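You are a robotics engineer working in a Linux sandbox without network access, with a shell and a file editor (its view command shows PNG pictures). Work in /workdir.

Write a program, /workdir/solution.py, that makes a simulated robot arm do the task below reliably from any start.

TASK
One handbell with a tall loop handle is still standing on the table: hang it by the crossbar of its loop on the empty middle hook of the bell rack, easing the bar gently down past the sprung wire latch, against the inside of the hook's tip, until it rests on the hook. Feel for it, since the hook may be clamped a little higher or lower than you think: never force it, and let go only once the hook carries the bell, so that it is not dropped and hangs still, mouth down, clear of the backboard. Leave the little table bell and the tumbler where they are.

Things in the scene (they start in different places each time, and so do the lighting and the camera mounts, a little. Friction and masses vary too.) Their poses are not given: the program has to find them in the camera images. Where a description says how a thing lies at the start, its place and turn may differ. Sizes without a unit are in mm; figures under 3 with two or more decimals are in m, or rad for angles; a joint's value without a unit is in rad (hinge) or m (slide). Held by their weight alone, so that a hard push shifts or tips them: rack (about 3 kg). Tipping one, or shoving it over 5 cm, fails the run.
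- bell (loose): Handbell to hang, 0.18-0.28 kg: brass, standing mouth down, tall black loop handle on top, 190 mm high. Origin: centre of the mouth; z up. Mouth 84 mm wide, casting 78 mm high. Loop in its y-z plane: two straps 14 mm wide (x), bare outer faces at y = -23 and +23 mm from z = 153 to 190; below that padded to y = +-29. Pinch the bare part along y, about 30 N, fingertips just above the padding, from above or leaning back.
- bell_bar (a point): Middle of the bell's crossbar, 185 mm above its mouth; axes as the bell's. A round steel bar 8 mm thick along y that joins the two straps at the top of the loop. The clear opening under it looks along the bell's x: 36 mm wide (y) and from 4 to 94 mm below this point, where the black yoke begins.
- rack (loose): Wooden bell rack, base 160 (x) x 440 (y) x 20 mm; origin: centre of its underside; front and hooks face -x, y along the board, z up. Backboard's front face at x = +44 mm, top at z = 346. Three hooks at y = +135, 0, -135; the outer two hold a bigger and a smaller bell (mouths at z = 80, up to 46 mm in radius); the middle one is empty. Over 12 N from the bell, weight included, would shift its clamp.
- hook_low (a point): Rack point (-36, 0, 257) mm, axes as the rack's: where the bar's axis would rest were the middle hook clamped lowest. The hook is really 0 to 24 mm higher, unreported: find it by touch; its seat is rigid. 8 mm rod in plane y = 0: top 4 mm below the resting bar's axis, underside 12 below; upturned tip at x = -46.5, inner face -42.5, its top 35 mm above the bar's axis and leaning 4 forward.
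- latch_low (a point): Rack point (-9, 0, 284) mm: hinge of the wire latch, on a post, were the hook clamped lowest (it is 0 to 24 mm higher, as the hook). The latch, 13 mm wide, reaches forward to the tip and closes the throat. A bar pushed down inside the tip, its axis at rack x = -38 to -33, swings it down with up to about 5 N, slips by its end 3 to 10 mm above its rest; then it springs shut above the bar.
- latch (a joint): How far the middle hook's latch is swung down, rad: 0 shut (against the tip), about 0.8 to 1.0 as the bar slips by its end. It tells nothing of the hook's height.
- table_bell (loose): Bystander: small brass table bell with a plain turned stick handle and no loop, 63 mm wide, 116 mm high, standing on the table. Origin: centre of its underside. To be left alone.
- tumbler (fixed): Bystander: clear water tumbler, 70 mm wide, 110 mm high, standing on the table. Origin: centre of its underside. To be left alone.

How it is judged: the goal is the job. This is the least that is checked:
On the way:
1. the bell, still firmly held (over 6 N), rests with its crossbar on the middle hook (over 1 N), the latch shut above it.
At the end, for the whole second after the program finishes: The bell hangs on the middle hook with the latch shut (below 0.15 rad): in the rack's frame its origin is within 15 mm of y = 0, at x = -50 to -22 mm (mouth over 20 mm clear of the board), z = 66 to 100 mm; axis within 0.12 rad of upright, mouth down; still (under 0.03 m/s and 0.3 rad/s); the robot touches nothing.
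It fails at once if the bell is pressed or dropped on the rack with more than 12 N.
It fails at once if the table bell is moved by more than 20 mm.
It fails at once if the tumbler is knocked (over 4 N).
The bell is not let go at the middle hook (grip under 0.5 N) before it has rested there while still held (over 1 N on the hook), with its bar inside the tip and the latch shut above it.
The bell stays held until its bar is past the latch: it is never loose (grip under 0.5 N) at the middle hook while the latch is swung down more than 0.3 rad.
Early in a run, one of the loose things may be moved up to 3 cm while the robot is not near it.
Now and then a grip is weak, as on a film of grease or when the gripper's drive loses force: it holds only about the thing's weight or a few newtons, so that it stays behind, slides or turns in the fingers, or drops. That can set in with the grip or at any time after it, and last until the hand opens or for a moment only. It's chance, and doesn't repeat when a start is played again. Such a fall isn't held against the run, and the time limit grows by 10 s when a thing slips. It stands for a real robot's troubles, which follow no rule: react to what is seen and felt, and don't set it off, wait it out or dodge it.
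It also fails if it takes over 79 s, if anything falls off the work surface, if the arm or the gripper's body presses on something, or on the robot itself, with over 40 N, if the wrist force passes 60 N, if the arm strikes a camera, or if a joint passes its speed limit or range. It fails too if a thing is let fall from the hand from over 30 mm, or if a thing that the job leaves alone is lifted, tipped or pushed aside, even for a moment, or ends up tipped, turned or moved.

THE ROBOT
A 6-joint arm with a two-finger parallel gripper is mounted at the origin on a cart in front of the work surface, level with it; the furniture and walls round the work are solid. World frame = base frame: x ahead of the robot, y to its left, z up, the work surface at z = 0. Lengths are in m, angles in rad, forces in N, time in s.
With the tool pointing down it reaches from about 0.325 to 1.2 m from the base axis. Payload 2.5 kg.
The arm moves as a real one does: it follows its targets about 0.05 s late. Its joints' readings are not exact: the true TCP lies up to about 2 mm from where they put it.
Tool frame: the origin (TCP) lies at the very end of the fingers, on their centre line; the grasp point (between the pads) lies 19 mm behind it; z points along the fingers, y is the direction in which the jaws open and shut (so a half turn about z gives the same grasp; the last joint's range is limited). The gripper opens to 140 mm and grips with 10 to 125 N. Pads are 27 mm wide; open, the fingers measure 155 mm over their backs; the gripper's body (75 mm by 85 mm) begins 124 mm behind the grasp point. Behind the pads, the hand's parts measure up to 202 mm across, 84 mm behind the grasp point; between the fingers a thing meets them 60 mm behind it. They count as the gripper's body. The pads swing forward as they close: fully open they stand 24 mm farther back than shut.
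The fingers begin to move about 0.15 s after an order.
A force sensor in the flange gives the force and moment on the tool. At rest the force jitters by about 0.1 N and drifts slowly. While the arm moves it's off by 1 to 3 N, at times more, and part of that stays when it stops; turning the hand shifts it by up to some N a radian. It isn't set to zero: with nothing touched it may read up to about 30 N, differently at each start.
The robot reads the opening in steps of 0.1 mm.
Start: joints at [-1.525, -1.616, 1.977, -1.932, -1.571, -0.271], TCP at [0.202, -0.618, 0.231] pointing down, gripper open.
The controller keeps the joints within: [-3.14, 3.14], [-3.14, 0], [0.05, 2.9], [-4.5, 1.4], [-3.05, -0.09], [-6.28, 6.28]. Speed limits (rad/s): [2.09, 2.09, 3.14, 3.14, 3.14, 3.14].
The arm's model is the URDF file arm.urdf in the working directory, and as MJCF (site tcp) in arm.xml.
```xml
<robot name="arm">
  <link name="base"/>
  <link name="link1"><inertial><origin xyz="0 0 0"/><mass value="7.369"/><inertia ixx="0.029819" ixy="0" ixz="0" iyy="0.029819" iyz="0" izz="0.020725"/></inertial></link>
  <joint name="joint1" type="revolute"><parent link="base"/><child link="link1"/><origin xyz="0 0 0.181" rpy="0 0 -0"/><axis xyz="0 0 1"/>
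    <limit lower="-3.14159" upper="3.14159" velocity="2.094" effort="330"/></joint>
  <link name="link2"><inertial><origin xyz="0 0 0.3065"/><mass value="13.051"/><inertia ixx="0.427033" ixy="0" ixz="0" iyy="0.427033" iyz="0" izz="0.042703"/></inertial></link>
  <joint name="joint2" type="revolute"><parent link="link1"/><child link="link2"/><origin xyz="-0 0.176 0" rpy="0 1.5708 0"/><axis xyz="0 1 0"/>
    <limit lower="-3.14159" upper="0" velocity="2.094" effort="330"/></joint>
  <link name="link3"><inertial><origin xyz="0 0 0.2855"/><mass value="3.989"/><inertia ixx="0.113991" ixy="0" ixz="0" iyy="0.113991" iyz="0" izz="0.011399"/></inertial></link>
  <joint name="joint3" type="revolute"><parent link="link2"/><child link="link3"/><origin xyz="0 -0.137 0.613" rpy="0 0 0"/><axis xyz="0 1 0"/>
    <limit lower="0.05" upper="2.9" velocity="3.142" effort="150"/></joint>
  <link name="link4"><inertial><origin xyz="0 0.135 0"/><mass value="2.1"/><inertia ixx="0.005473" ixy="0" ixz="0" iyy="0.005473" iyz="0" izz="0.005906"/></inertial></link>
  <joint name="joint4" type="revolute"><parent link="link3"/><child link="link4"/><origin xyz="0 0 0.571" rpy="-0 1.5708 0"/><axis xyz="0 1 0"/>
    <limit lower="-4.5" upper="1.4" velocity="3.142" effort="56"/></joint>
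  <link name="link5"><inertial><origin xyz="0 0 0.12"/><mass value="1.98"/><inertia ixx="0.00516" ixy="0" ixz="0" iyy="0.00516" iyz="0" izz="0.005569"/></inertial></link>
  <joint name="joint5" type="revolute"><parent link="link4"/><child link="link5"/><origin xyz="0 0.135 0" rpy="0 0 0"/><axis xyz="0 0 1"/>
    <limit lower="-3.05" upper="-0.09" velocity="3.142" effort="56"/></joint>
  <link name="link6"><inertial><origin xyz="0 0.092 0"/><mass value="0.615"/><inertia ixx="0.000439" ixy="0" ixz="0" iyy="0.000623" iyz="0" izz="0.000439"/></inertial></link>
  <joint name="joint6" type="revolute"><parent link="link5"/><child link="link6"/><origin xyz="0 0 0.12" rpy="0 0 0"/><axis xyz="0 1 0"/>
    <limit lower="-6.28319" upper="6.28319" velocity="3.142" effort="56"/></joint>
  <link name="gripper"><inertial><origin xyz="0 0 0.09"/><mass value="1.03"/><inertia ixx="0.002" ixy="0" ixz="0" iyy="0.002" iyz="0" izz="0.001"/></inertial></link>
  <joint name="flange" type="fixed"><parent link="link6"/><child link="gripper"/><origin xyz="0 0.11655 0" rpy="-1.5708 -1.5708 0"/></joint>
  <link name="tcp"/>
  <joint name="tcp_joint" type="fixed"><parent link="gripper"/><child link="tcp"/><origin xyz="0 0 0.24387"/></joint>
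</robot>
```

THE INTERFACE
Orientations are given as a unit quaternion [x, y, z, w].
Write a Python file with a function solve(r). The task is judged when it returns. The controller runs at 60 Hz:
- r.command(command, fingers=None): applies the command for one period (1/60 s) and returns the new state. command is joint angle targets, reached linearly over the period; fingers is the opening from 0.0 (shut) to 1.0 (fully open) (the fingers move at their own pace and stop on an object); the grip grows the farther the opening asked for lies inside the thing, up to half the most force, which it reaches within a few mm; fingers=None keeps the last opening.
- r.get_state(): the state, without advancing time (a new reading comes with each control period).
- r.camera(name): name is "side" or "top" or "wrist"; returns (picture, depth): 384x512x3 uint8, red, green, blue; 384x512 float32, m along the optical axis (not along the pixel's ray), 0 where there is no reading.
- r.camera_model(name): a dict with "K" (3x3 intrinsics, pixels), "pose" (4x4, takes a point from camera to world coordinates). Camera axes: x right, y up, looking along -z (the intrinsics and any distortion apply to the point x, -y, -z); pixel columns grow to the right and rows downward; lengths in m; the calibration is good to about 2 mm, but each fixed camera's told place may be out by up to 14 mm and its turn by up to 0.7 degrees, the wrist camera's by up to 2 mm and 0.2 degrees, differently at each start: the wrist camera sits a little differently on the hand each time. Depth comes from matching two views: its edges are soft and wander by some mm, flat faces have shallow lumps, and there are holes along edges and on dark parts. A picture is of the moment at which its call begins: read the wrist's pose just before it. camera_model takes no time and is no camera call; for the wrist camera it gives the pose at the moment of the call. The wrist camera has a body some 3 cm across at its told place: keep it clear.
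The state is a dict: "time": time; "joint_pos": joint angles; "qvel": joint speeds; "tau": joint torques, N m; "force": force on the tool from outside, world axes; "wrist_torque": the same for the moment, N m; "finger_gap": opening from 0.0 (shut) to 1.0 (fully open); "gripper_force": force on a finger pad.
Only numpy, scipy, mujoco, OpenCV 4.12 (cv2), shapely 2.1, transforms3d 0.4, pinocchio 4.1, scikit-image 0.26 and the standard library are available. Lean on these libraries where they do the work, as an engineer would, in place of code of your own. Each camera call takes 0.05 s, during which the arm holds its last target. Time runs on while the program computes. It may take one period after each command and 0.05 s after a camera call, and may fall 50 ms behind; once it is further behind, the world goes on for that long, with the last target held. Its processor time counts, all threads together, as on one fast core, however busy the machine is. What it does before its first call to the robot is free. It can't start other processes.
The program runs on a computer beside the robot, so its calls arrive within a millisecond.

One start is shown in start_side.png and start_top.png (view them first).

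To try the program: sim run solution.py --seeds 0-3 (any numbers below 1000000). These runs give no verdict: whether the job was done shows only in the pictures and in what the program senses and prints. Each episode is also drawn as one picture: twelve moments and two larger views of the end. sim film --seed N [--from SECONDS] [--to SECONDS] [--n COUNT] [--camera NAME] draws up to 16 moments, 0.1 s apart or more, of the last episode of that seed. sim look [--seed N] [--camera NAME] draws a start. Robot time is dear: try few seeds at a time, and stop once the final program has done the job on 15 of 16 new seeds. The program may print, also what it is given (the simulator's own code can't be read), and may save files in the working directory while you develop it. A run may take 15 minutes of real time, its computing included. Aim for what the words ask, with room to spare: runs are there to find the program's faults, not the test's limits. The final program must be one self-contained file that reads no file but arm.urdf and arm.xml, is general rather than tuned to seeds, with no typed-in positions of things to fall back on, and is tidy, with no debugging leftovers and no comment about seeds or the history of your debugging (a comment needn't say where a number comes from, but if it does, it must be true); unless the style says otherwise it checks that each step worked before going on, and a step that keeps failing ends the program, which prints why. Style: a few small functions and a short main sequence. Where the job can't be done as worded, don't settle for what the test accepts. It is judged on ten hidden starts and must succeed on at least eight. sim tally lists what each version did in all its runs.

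View /workdir/start_side.png

View /workdir/start_top.png

```bash
cd /workdir; ls -la; cat arm.xml; sim --help; nproc
```

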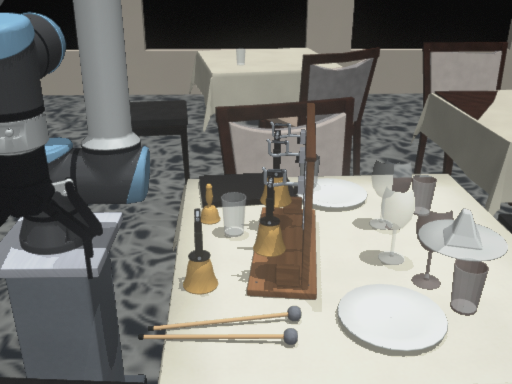

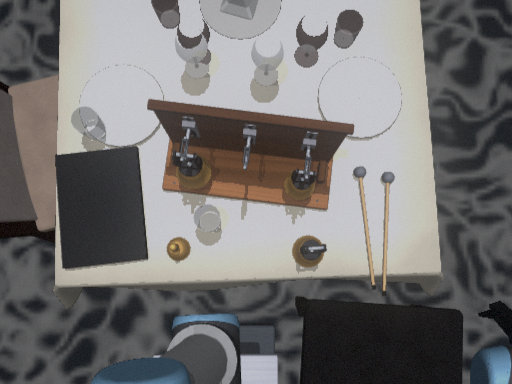

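```text
total 544
drwxr-xr-x  3 agent agent   4096 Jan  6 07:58 .
drwxr-xr-x 23 root  root    4096 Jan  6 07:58 ..
-rw-r--r--  1 agent agent   2862 Jan  1  1970 arm.urdf
-rw-r--r--  1 agent agent   1916 Jan  1  1970 arm.xml
drwxr-xr-x  2 agent agent   4096 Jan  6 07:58 pics
-rw-r--r--  1 agent agent 233323 Jan  1  1970 start_side.png
-rw-r--r--  1 agent agent 301210 Jan  1  1970 start_top.png
<mujoco model="arm">
  <compiler angle="radian" eulerseq="XYZ"/>
  <worldbody>
    <body name="link1" pos="0 0 0.181" euler="0 0 -0">
      <joint name="joint1" axis="0 0 1" range="-3.14159 3.14159" armature="7.39"/>
      <inertial pos="0 0 0" mass="7.369" fullinertia="0.029819 0.029819 0.020725 0 0 0"/>
      <body name="link2" pos="-0 0.176 0" euler="0 1.5708 0">
        <joint name="joint2" axis="0 1 0" range="-3.14159 0" armature="7.4"/>
        <inertial pos="0 0 0.3065" mass="13.051" fullinertia="0.427033 0.427033 0.042703 0 0 0"/>
        <body name="link3" pos="0 -0.137 0.613" euler="0 0 0">
          <joint name="joint3" axis="0 1 0" range="0.05 2.9" armature="2.78"/>
          <inertial pos="0 0 0.2855" mass="3.989" fullinertia="0.113991 0.113991 0.011399 0 0 0"/>
          <body name="link4" pos="0 0 0.571" euler="-0 1.5708 0">
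            <joint name="joint4" axis="0 1 0" range="-4.5 1.4" armature="0.849"/>
            <inertial pos="0 0.135 0" mass="2.1" fullinertia="0.005473 0.005473 0.005906 0 0 0"/>
            <body name="link5" pos="0 0.135 0" euler="0 0 0">
              <joint name="joint5" axis="0 0 1" range="-3.05 -0.09" armature="0.84"/>
              <inertial pos="0 0 0.12" mass="1.98" fullinertia="0.00516 0.00516 0.005569 0 0 0"/>
              <body name="link6" pos="0 0 0.12" euler="0 0 0">
                <joint name="joint6" axis="0 1 0" range="-6.28319 6.28319" armature="0.833"/>
                <inertial pos="0 0.092 0" mass="0.615" fullinertia="0.000439 0.000623 0.000439 0 0 0"/>
                <body name="gripper" pos="0 0.11655 0" euler="-1.5708 -1.5708 0">
                  <inertial pos="0 0 0.090" mass="1.03" diaginertia="0.002 0.002 0.001"/>
                  <site name="tcp" pos="0 0 0.24387"/>
                </body>
              </body>
            </body>
          </body>
        </body>
      </body>
    </body>
  </worldbody>
</mujoco>usage: sim [-h] {run,look,film,tally} ...

positional arguments:
  {run,look,film,tally}

options:
  -h, --help            show this help message and exit
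4
```

```bash
cd /workdir; for c in run look film tally; do sim $c --help; done; for s in 1 2 3 4 5 6; do sim look --seed $s --camera top; done; sim look --seed 1 --camera wrist; ls pics
```

```text
usage: sim run [-h] [--seeds SEEDS] [--film] program

positional arguments:
  program

options:
  -h, --help     show this help message and exit
  --seeds SEEDS
  --film
usage: sim look [-h] [--seed SEED] [--camera CAMERA]

options:
  -h, --help       show this help message and exit
  --seed SEED
  --camera CAMERA
usage: sim film [-h] [--seed SEED] [--from START] [--to STOP] [--n N]
                [--camera CAMERA]

options:
  -h, --help       show this help message and exit
  --seed SEED
  --from START
  --to STOP
  --n N
  --camera CAMERA
usage: sim tally [-h] [program]

positional arguments:
  program

options:
  -h, --help  show this help message and exit
picture: /workdir/pics/look_1.png
picture: /workdir/pics/look_2.png
picture: /workdir/pics/look_3.png
picture: /workdir/pics/look_4.png
picture: /workdir/pics/look_5.png
picture: /workdir/pics/look_6.png
picture: /workdir/pics/look_7.png
look_1.png
look_2.png
look_3.png
look_4.png
look_5.png
look_6.png
look_7.png
```

```bash
cd /workdir; python -c "
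import cv2,numpy as np
ims=[cv2.imread(f'pics/look_{i}.png') for i in range(1,8)]
print([i.shape for i in ims])
cv2.imwrite('m.png',np.vstack([np.hstack(ims[:3]),np.hstack(ims[3:6])]))"
```

View /workdir/m.png

View /workdir/pics/look_7.png

```text
[(384, 512, 3), (384, 512, 3), (384, 512, 3), (384, 512, 3), (384, 512, 3), (384, 512, 3), (384, 512, 3)]
```

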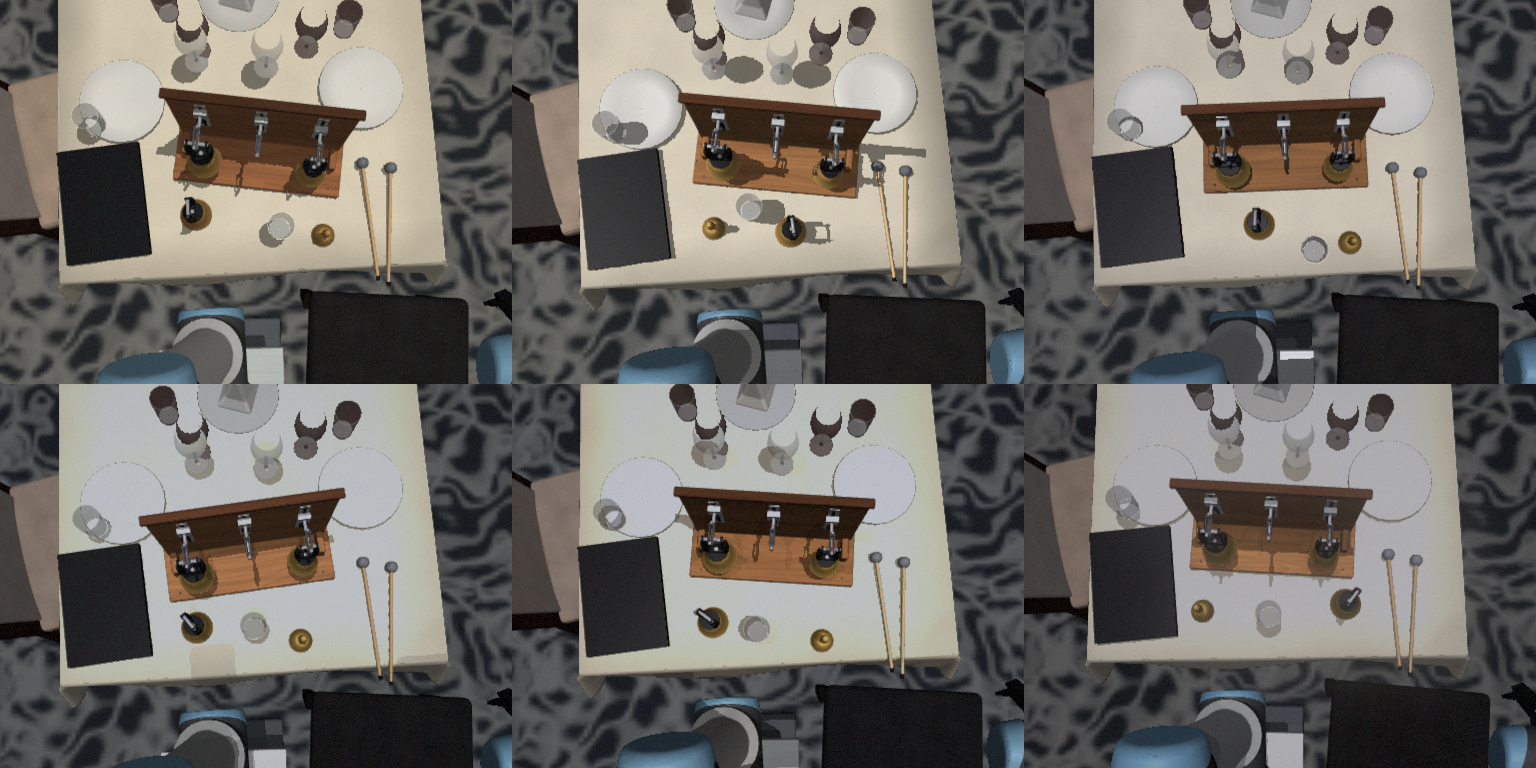

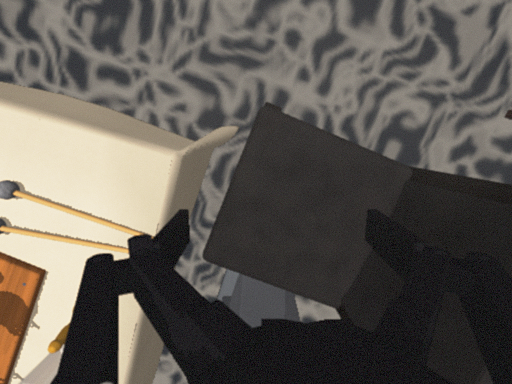

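```bash
cd /workdir; mkdir -p d; cat > probe.py <<'E'
import numpy as np, pickle, mujoco
np.set_printoptions(precision=4,suppress=True)
def solve(r):
    s=r.get_state(); print(s)
    m=mujoco.MjModel.from_xml_path('arm.xml'); d=mujoco.MjData(m); d.qpos[:]=s['joint_pos']; mujoco.mj_kinematics(m,d)
    T=np.eye(4);T[:3,:3]=d.site_xmat[0].reshape(3,3);T[:3,3]=d.site_xpos[0]
    print(T)
    out={}
    for c in ['side','top','wrist']:
        cm=r.camera_model(c); print(c,cm); out[c]=(cm,)+tuple(r.camera(c))
    print(np.linalg.inv(T)@out['wrist'][0]['pose'])
    pickle.dump(out,open('d/probe.pk','wb'))
E
sim run probe.py --seeds 1
```

```text
seed 1: ran (1.45 s)
  peaks (forces smoothed over 0.04 s; joint_speed as a share of its limit): {'wrist_N': 0.06, 'joint_speed': 0.0}
  printed:
    {'time': 0.0, 'joint_pos': array([-1.525 , -1.6163,  1.9774, -1.9319, -1.5708, -0.271 ]), 'qvel': array([-0.0002,  0.0007, -0.0029, -0.    ,  0.0037,  0.0025]), 'tau': array([  0.022 , -40.0653, -44.6969,  -4.2777,   0.015 ,   0.0197]), 'force': array([  1.5521, -10.3741,  -4.6436]), 'wrist_torque': array([ 0.0293, -0.0024,  0.0231]), 'gripper_force': 0.0, 'finger_gap': 0.9995999999999998}
    [[ 0.3115 -0.9502 -0.      0.2025]
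     [-0.9502 -0.3115  0.     -0.6177]
     [-0.      0.     -1.      0.2312]
     [ 0.      0.      0.      1.    ]]
    side {'K': array([[535.9123,   0.    , 249.4972],
           [  0.    , 535.9123, 188.5459],
           [  0.    ,   0.    ,   1.    ]]), 'pose': array([[ 0.9989,  0.0311, -0.0365,  0.4953],
           [-0.046 ,  0.4134, -0.9094, -1.3119],
           [-0.0132,  0.91  ,  0.4143,  0.7127],
           [ 0.    ,  0.    ,  0.    ,  1.    ]])}
    top {'K': array([[563.6116,   0.    , 260.6112],
           [  0.    , 563.6116, 191.1772],
           [  0.    ,   0.    ,   1.    ]]), 'pose': array([[-0.0189,  0.9909, -0.1333,  0.3445],
           [-0.9998, -0.0188,  0.0014, -0.0888],
           [-0.0012,  0.1333,  0.9911,  1.4804],
           [ 0.    ,  0.    ,  0.    ,  1.    ]])}
    wrist {'K': array([[265.5213,   0.    , 255.5758],
           [  0.    , 265.5213, 188.3971],
           [  0.    ,   0.    ,   1.    ]]), 'pose': array([[-0.9502,  0.3038,  0.0699,  0.2443],
           [-0.3117, -0.9263, -0.2117, -0.6826],
           [ 0.0005, -0.2229,  0.9748,  0.4557],
           [ 0.    ,  0.    ,  0.    ,  1.    ]])}
    [[ 0.0002  0.9748  0.2229  0.0747]
     [ 1.     -0.0001 -0.0005 -0.0195]
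     [-0.0005  0.2229 -0.9748 -0.2245]
     [ 0.      0.      0.      1.    ]]
1 run
```

```bash
cd /workdir; cat > viz.py <<'E'
import numpy as np, cv2, pickle
def cloud(cm,dep):
    K,T=cm['K'],cm['pose']; v,u=np.indices(dep.shape)
    p=np.stack([(u-K[0,2])/K[0,0]*dep,-(v-K[1,2])/K[1,1]*dep,-dep],-1)
    P=p@T[:3,:3].T+T[:3,3]; P[dep<=0]=np.nan; return P
def hmap(P,lo=-0.02,hi=0.4):
    z=P[...,2]; c=cv2.applyColorMap(np.clip(np.nan_to_num((z-lo)/(hi-lo))*255,0,255).astype(np.uint8),cv2.COLORMAP_TURBO); c[np.isnan(z)]=0; return c
E
python -c "
from viz import *
o=pickle.load(open('d/probe.pk','rb'))
rows=[]
for c in ['top','side']:
    cm,im,dep=o[c];P=cloud(cm,dep);rows.append(np.hstack([im[...,::-1],hmap(P)]))
    if c=='top':
        for u,v in [(196,214),(280,228),(322,235),(260,150),(260,103),(250,270),(240,190)]: print(P[v,u])
cv2.imwrite('m.png',cv2.resize(np.vstack(rows),None,fx=1.5,fy=1.5))"
```

View /workdir/m.png

```text
[0.47922128 0.07220468 0.0731107 ]
[ 0.44546822 -0.14013748 -0.00514484]
[ 0.42138164 -0.24304043  0.06084814]
[ 0.63444924 -0.09117223  0.09752287]
[ 0.68361622 -0.09263543  0.33953362]
[ 0.33731521 -0.0592545  -0.005969  ]
[ 0.54900426 -0.03600643 -0.0082949 ]
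```

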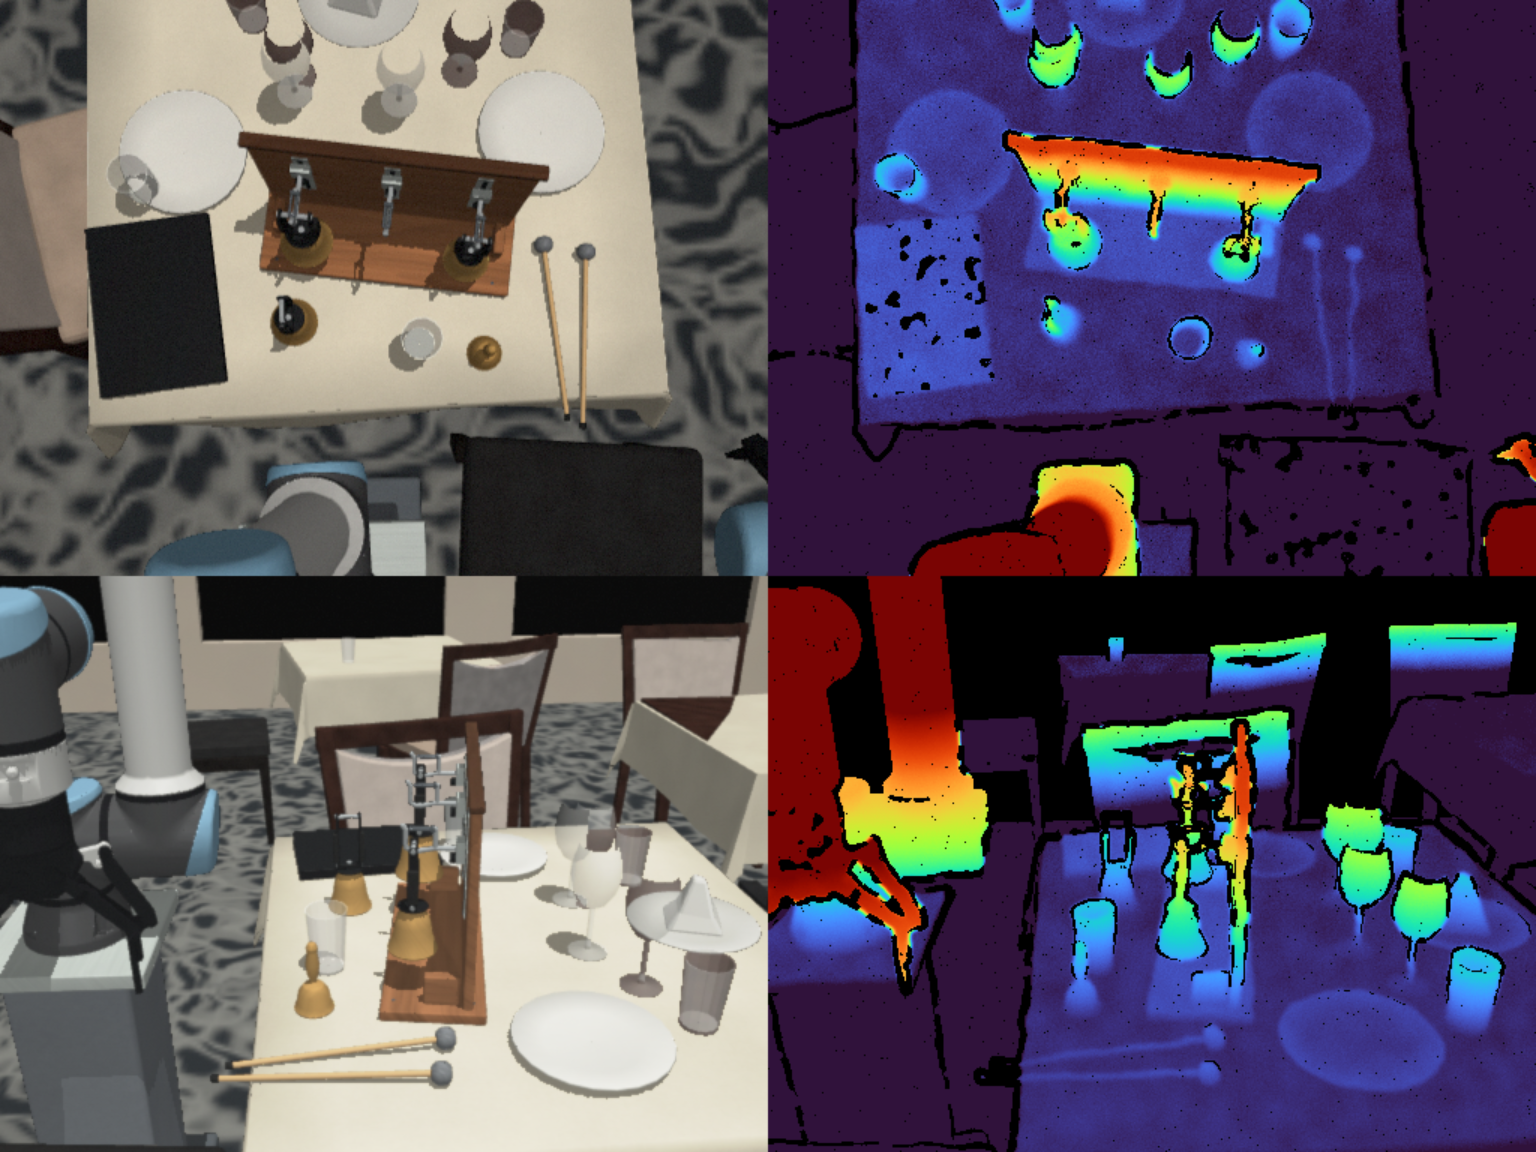

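```bash
cd /workdir; cat > base.py <<'E'
import numpy as np, mujoco, pickle
from scipy.spatial.transform import Rotation
np.set_printoptions(precision=4,suppress=True)
DT=1/60
MODEL=mujoco.MjModel.from_xml_path('arm.xml'); DATA=mujoco.MjData(MODEL)
def fk(q):
    DATA.qpos[:]=q; mujoco.mj_kinematics(MODEL,DATA)
    return DATA.site_xpos[0].copy(),DATA.site_xmat[0].reshape(3,3).copy()
def ik(p,R,q):
    q=np.array(q,float); J=np.zeros((6,6))
    for _ in range(60):
        p0,R0=fk(q)
        e=np.r_[p-p0,Rotation.from_matrix(R@R0.T).as_rotvec()]
        if abs(e).max()<1e-6: break
        mujoco.mj_comPos(MODEL,DATA); mujoco.mj_jacSite(MODEL,DATA,J[:3],J[3:],0)
        dq=np.linalg.solve(J.T@J+1e-6*np.eye(6),J.T@e); q+=dq/max(1,abs(dq).max()/0.3)
    return q
def down(yaw,lean=0):
    return Rotation.from_euler('ZY',[yaw,np.pi-lean]).as_matrix()
def jmove(r,q0,q1,T,f=None):
    n=int(T*60)
    for i in range(1,n+1):
        t=i/n; r.command(q0+(q1-q0)*t**3*(10-15*t+6*t*t),f)
    for i in range(15): r.command(q1,f)
    return q1
E
cat > probe.py <<E
$(cat base.py)
def solve(r):
    q=np.array(r.get_state()['joint_pos']); out=[]
    p,R=fk(q)
    q=jmove(r,q,ik(p+[0,0,0.22],R,q),1.0)
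    seed=np.array([-0.4,-1.7,1.8,-1.7,-1.57,-0.4-np.pi/2])
    for s6 in (-0.4-np.pi/2,-0.4+np.pi/2): print(fk(np.r_[seed[:5],s6]))
    seed[5]=-0.4+np.pi/2 if fk(np.r_[seed[:5],-0.4+np.pi/2])[1][0,0]<0 else -0.4-np.pi/2
    for k,(p,yaw,lean) in enumerate([((0.52,-0.07,0.40),0,0),((0.56,-0.08,0.33),-0.13,0),((0.54,-0.07,0.30),-0.13,0.5),((0.49,0.07,0.30),0,0),((0.49,0.07,0.23),0,0),((0.49,0.07,0.23),1.3,0)]):
        q1=ik(np.array(p),down(yaw,lean),seed); seed=q1; print(q1)
        q=jmove(r,q,q1,2.5 if k==0 else 1.3)
        cm=r.camera_model('wrist'); out.append((cm,)+tuple(r.camera('wrist'))); print(r.get_state()['force'],fk(r.get_state()['joint_pos'])[0])
    pickle.dump(out,open('d/probe2.pk','wb'))
E
python -c "
from base import *
print(down(0),down(0,0.5))
for s in (1,-1): print(fk([-0.4,-1.7,1.8,-1.7,-1.57,-0.4+s*np.pi/2]))
print(fk([-0.4,-1.7,1.8,-1.7,-1.57,-0.4]))"
```

```text
[[-1.  0.  0.]
 [ 0.  1.  0.]
 [-0.  0. -1.]] [[-0.8776  0.      0.4794]
 [ 0.      1.      0.    ]
 [-0.4794  0.     -0.8776]]
(array([ 0.6386, -0.0808,  0.3751]), array([[-0.0001, -0.9996,  0.0272],
       [-0.9999, -0.0002, -0.0106],
       [ 0.0106, -0.0272, -0.9996]]))
(array([ 0.6386, -0.0808,  0.3751]), array([[ 0.0001,  0.9996,  0.0272],
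       [ 0.9999,  0.0002, -0.0106],
       [-0.0106,  0.0272, -0.9996]]))
(array([ 0.6386, -0.0808,  0.3751]), array([[ 0.9996, -0.0001,  0.0272],
       [ 0.0002, -0.9999, -0.0106],
       [ 0.0272,  0.0106, -0.9996]]))
```

```bash
cd /workdir; sed -i 's/^    for s6 in.*$//; s/^    seed\[5\]=.*/    seed[5]=-0.4+np.pi/; s/2.5 if k==0 else 1.3)/2.5 if k==0 else 1.3,1.0 if k<3 else 0.55)/' probe.py; sim run probe.py --seeds 1; python -c "
from viz import *
o=pickle.load(open('d/probe2.pk','rb'))
t=[np.hstack([im[...,::-1],hmap(cloud(cm,dep))]) for cm,im,dep in o]
cv2.imwrite('m.png',np.hstack([np.vstack(t[:3]),np.vstack(t[3:])]))"
```

View /workdir/m.png

```text
seed 1: ran (13.35 s)
  peaks (forces smoothed over 0.04 s; joint_speed as a share of its limit): {'wrist_N': 2.16, 'joint_speed': 0.7}
  printed:
    [-0.4718 -1.8963  1.8987 -1.5733 -1.5708  2.6698]
    [-4.3364 -8.2534 -5.1587] [ 0.52 -0.07  0.4 ]
    [-0.4546 -1.8117  1.9627 -1.7218 -1.5708  2.817 ]
    [-4.5279 -7.6874 -4.3729] [ 0.56 -0.08  0.33]
    [-0.6155 -2.1501  2.3796 -2.2504 -1.3452  2.7079]
    [-4.849  -7.8416 -6.4608] [ 0.54 -0.07  0.3 ]
    [-0.2173 -1.9379  2.1011 -1.7339 -1.5708  2.9243]
    [-3.9891 -8.3281 -4.5956] [0.49 0.07 0.3 ]
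    [-0.2173 -1.9065  2.2076 -1.872  -1.5708  2.9243]
    [-3.7382 -8.2664 -4.2409] [0.49 0.07 0.23]
    [-0.2173 -1.9065  2.2076 -1.872  -1.5708  1.6243]
    [ -0.5823 -11.1127  -4.6652] [0.49 0.07 0.23]
seed 1 drawn, picture: /workdir/pics/film_2_1.png
1 run
```

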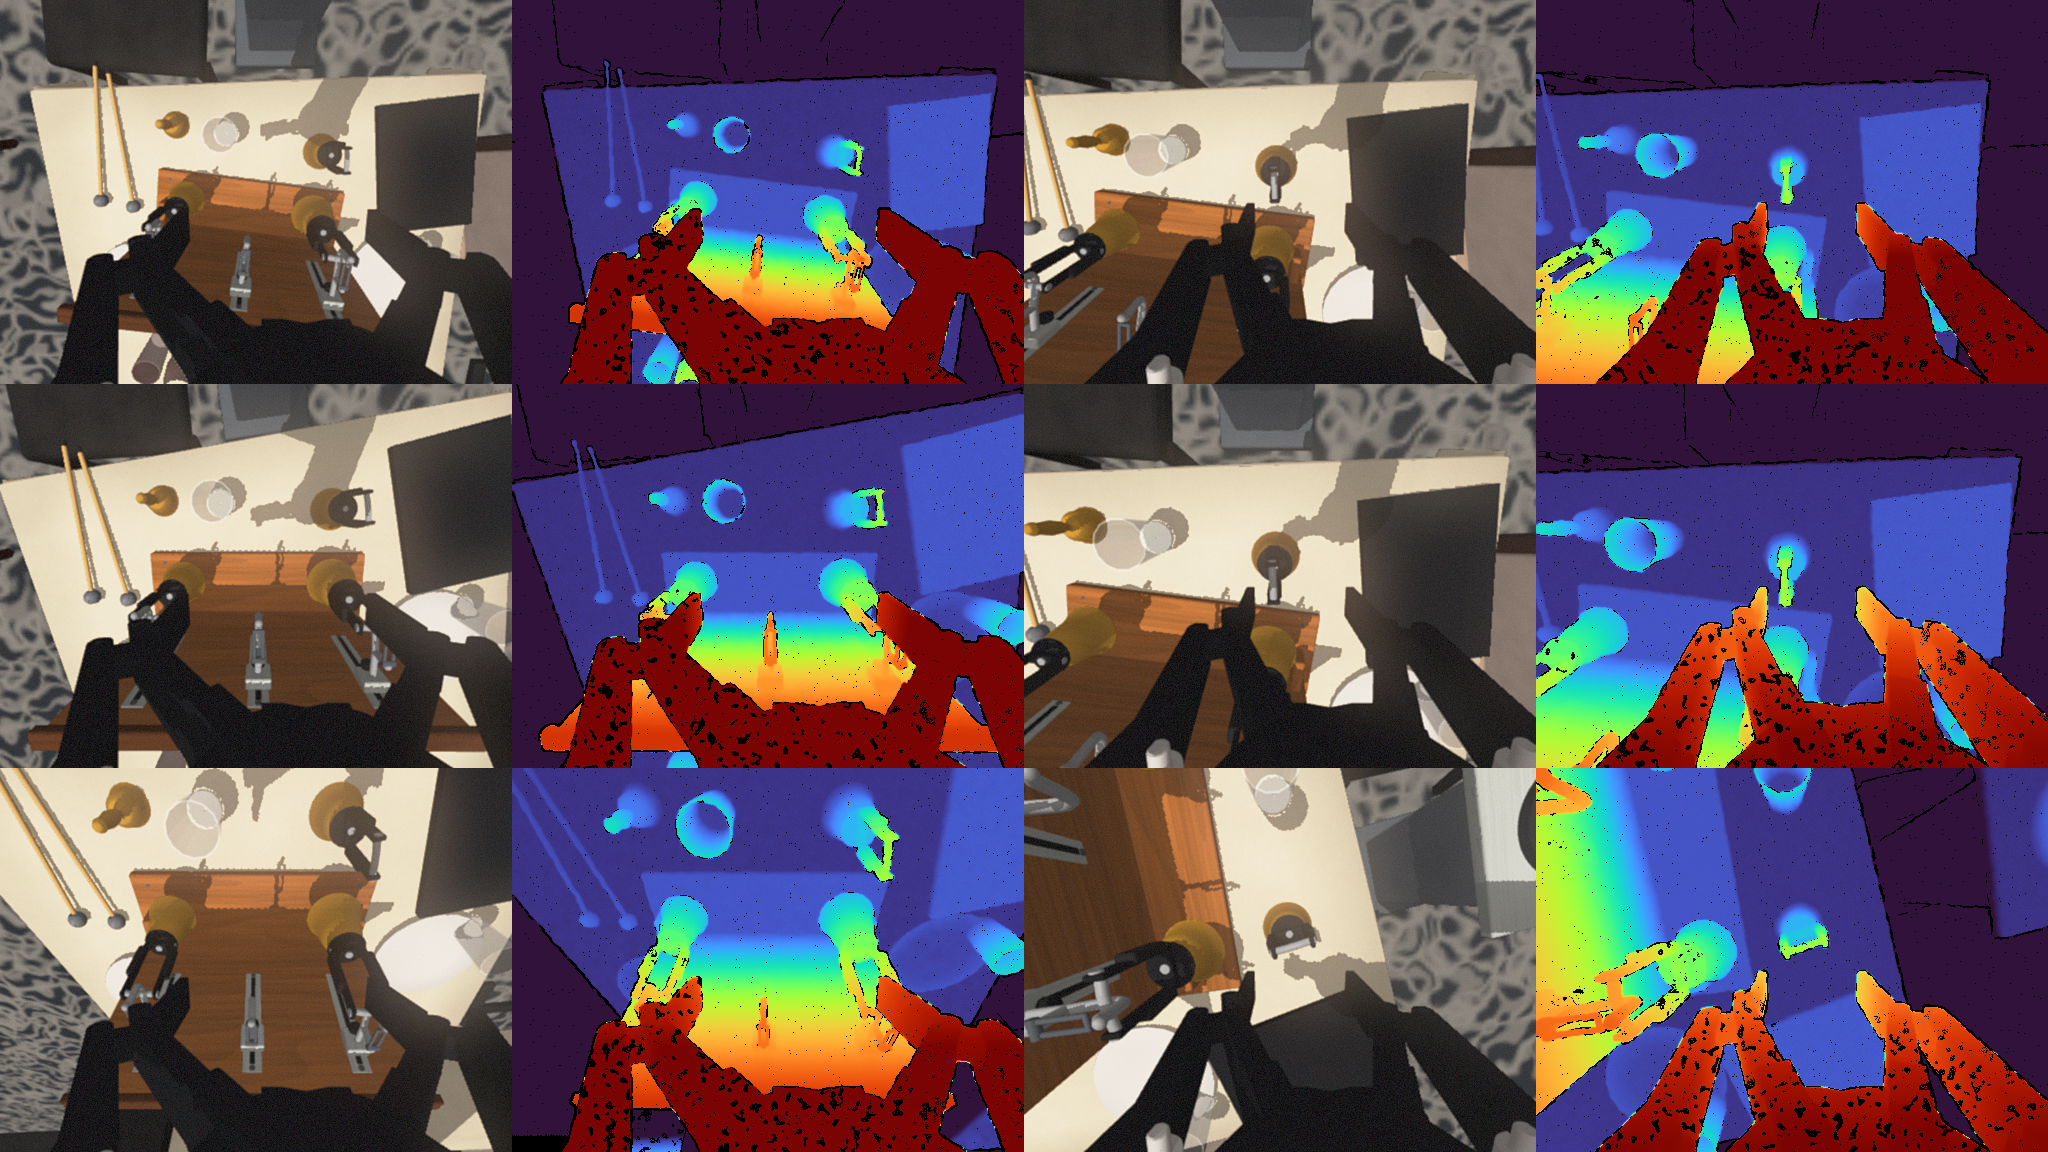

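```bash
cd /workdir; cat >> viz.py <<'E'
def scat(sets,xl,yl,sc=4000):
    W=int((xl[1]-xl[0])*sc);H=int((yl[1]-yl[0])*sc); im=np.full((H,W,3),255,np.uint8)
    for g in np.arange(np.ceil(xl[0]*100),xl[1]*100): 
        u=int((g/100-xl[0])*sc); cv2.line(im,(u,0),(u,H),(220,220,220)); cv2.putText(im,str(int(g*10)),(u,H-3),0,0.35,0)
    for g in np.arange(np.ceil(yl[0]*100),yl[1]*100): 
        v=int((yl[1]-g/100)*sc); cv2.line(im,(0,v),(W,v),(220,220,220)); cv2.putText(im,str(int(g*10)),(0,v),0,0.35,0)
    for s,c in zip(sets,[(255,0,0),(0,150,0),(0,0,255),(200,0,200),(0,150,200),(0,0,0)]):
        for x,y in s: cv2.circle(im,(int((x-xl[0])*sc),int((yl[1]-y)*sc)),1,c,-1)
    return im
E
cat > a.py <<'E'
from viz import *
np.set_printoptions(precision=4,suppress=True)
o=pickle.load(open('d/probe2.pk','rb'))
Ps=[cloud(cm,dep).reshape(-1,3) for cm,im,dep in o]; Ps=[p[np.isfinite(p[:,0])] for p in Ps]
for P in Ps[:3]:
    yaw=-0.13;c=np.array([0.635,-0.087,0])
    for tol in (0.02,0.008,0.004):
        R=np.array([[np.cos(yaw),-np.sin(yaw),0],[np.sin(yaw),np.cos(yaw),0],[0,0,1]]);Q=(P-c)@R
        m=(abs(Q[:,0]-.044)<tol)&(abs(Q[:,1])<.2)&(Q[:,2]>.1)&(Q[:,2]<.33)
        k=np.linalg.lstsq(np.c_[np.ones(m.sum()),Q[m,1],Q[m,2]-.25],Q[m,0],rcond=None)[0]
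        c=c+R[:,0]*(k[0]-.044); yaw-=k[1]
    print(c,yaw,k,m.sum(),np.std(Q[m,0]), 'table',np.median(P[abs(P[:,2])<.008,2]))
    b=Q[(abs(Q[:,2]-.02)<.004)&(Q[:,0]<-.04)&(Q[:,0]>-.1)&(abs(Q[:,1])<.25)]; print(np.percentile(b,[.5,99.5],axis=0))
R=np.array([[np.cos(yaw),-np.sin(yaw),0],[np.sin(yaw),np.cos(yaw),0],[0,0,1]])
Qs=[(P-c)@R for P in Ps[:3]]; Qs=[Q[(abs(Q[:,1])<.025)&(Q[:,2]>.22)&(Q[:,2]<.35)&(Q[:,0]>-.07)] for Q in Qs]
a=scat([Q[abs(Q[:,1])<.012][:,[0,2]] for Q in Qs],(-.07,.07),(.22,.36),5000); b=scat([Q[:,[0,1]] for Q in Qs],(-.07,.07),(-.07,.07),5000)
Bs=[P[(np.hypot(P[:,0]-.48,P[:,1]-.07)<.06)&(P[:,2]<.21)] for P in Ps]
c1=scat([B[B[:,2]>.17][:,:2] for B in Bs],(.41,.55),(0,.14),5000); d=scat([B[:,[0,2]] for B in Bs],(.41,.55),(.07,.21),5000)
cv2.imwrite('m.png',np.vstack([np.hstack([a[:699,:699],b[:699,:699]]),np.hstack([c1[:699,:699],d[:699,:699]])]))
cv2.imwrite('m2.png',np.hstack([cv2.resize(o[i][1][v:v+140,u:u+100,::-1],None,fx=5,fy=5,interpolation=cv2.INTER_CUBIC) for i,u,v in [(1,210,210),(2,200,190),(5,215,110),(4,220,120)]]))
E
python a.py
```

View /workdir/m.png

View /workdir/m2.png

```text
[ 0.6463 -0.0885  0.    ] -0.1303370425801406 [ 0.0442  0.0007 -0.0045] 9609 0.0010946171342507101 table -0.0010649043433647032
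[[-0.0787 -0.2339  0.0163]
 [-0.0403  0.198   0.0227]]
[ 0.6454 -0.0884  0.    ] -0.13122320066359494 [ 0.0443  0.0013 -0.0054] 13176 0.0010977155420877998 table -0.001074994172470367
[[-0.0781 -0.2353  0.0162]
 [-0.0405  0.1971  0.0226]]
[ 0.6449 -0.0883  0.    ] -0.13019188678255422 [ 0.0441  0.0004 -0.0033] 21068 0.001077881479834465 table 3.64523799259997e-05
[[-0.0794 -0.2342  0.0164]
 [-0.0402  0.1948  0.0227]]
```

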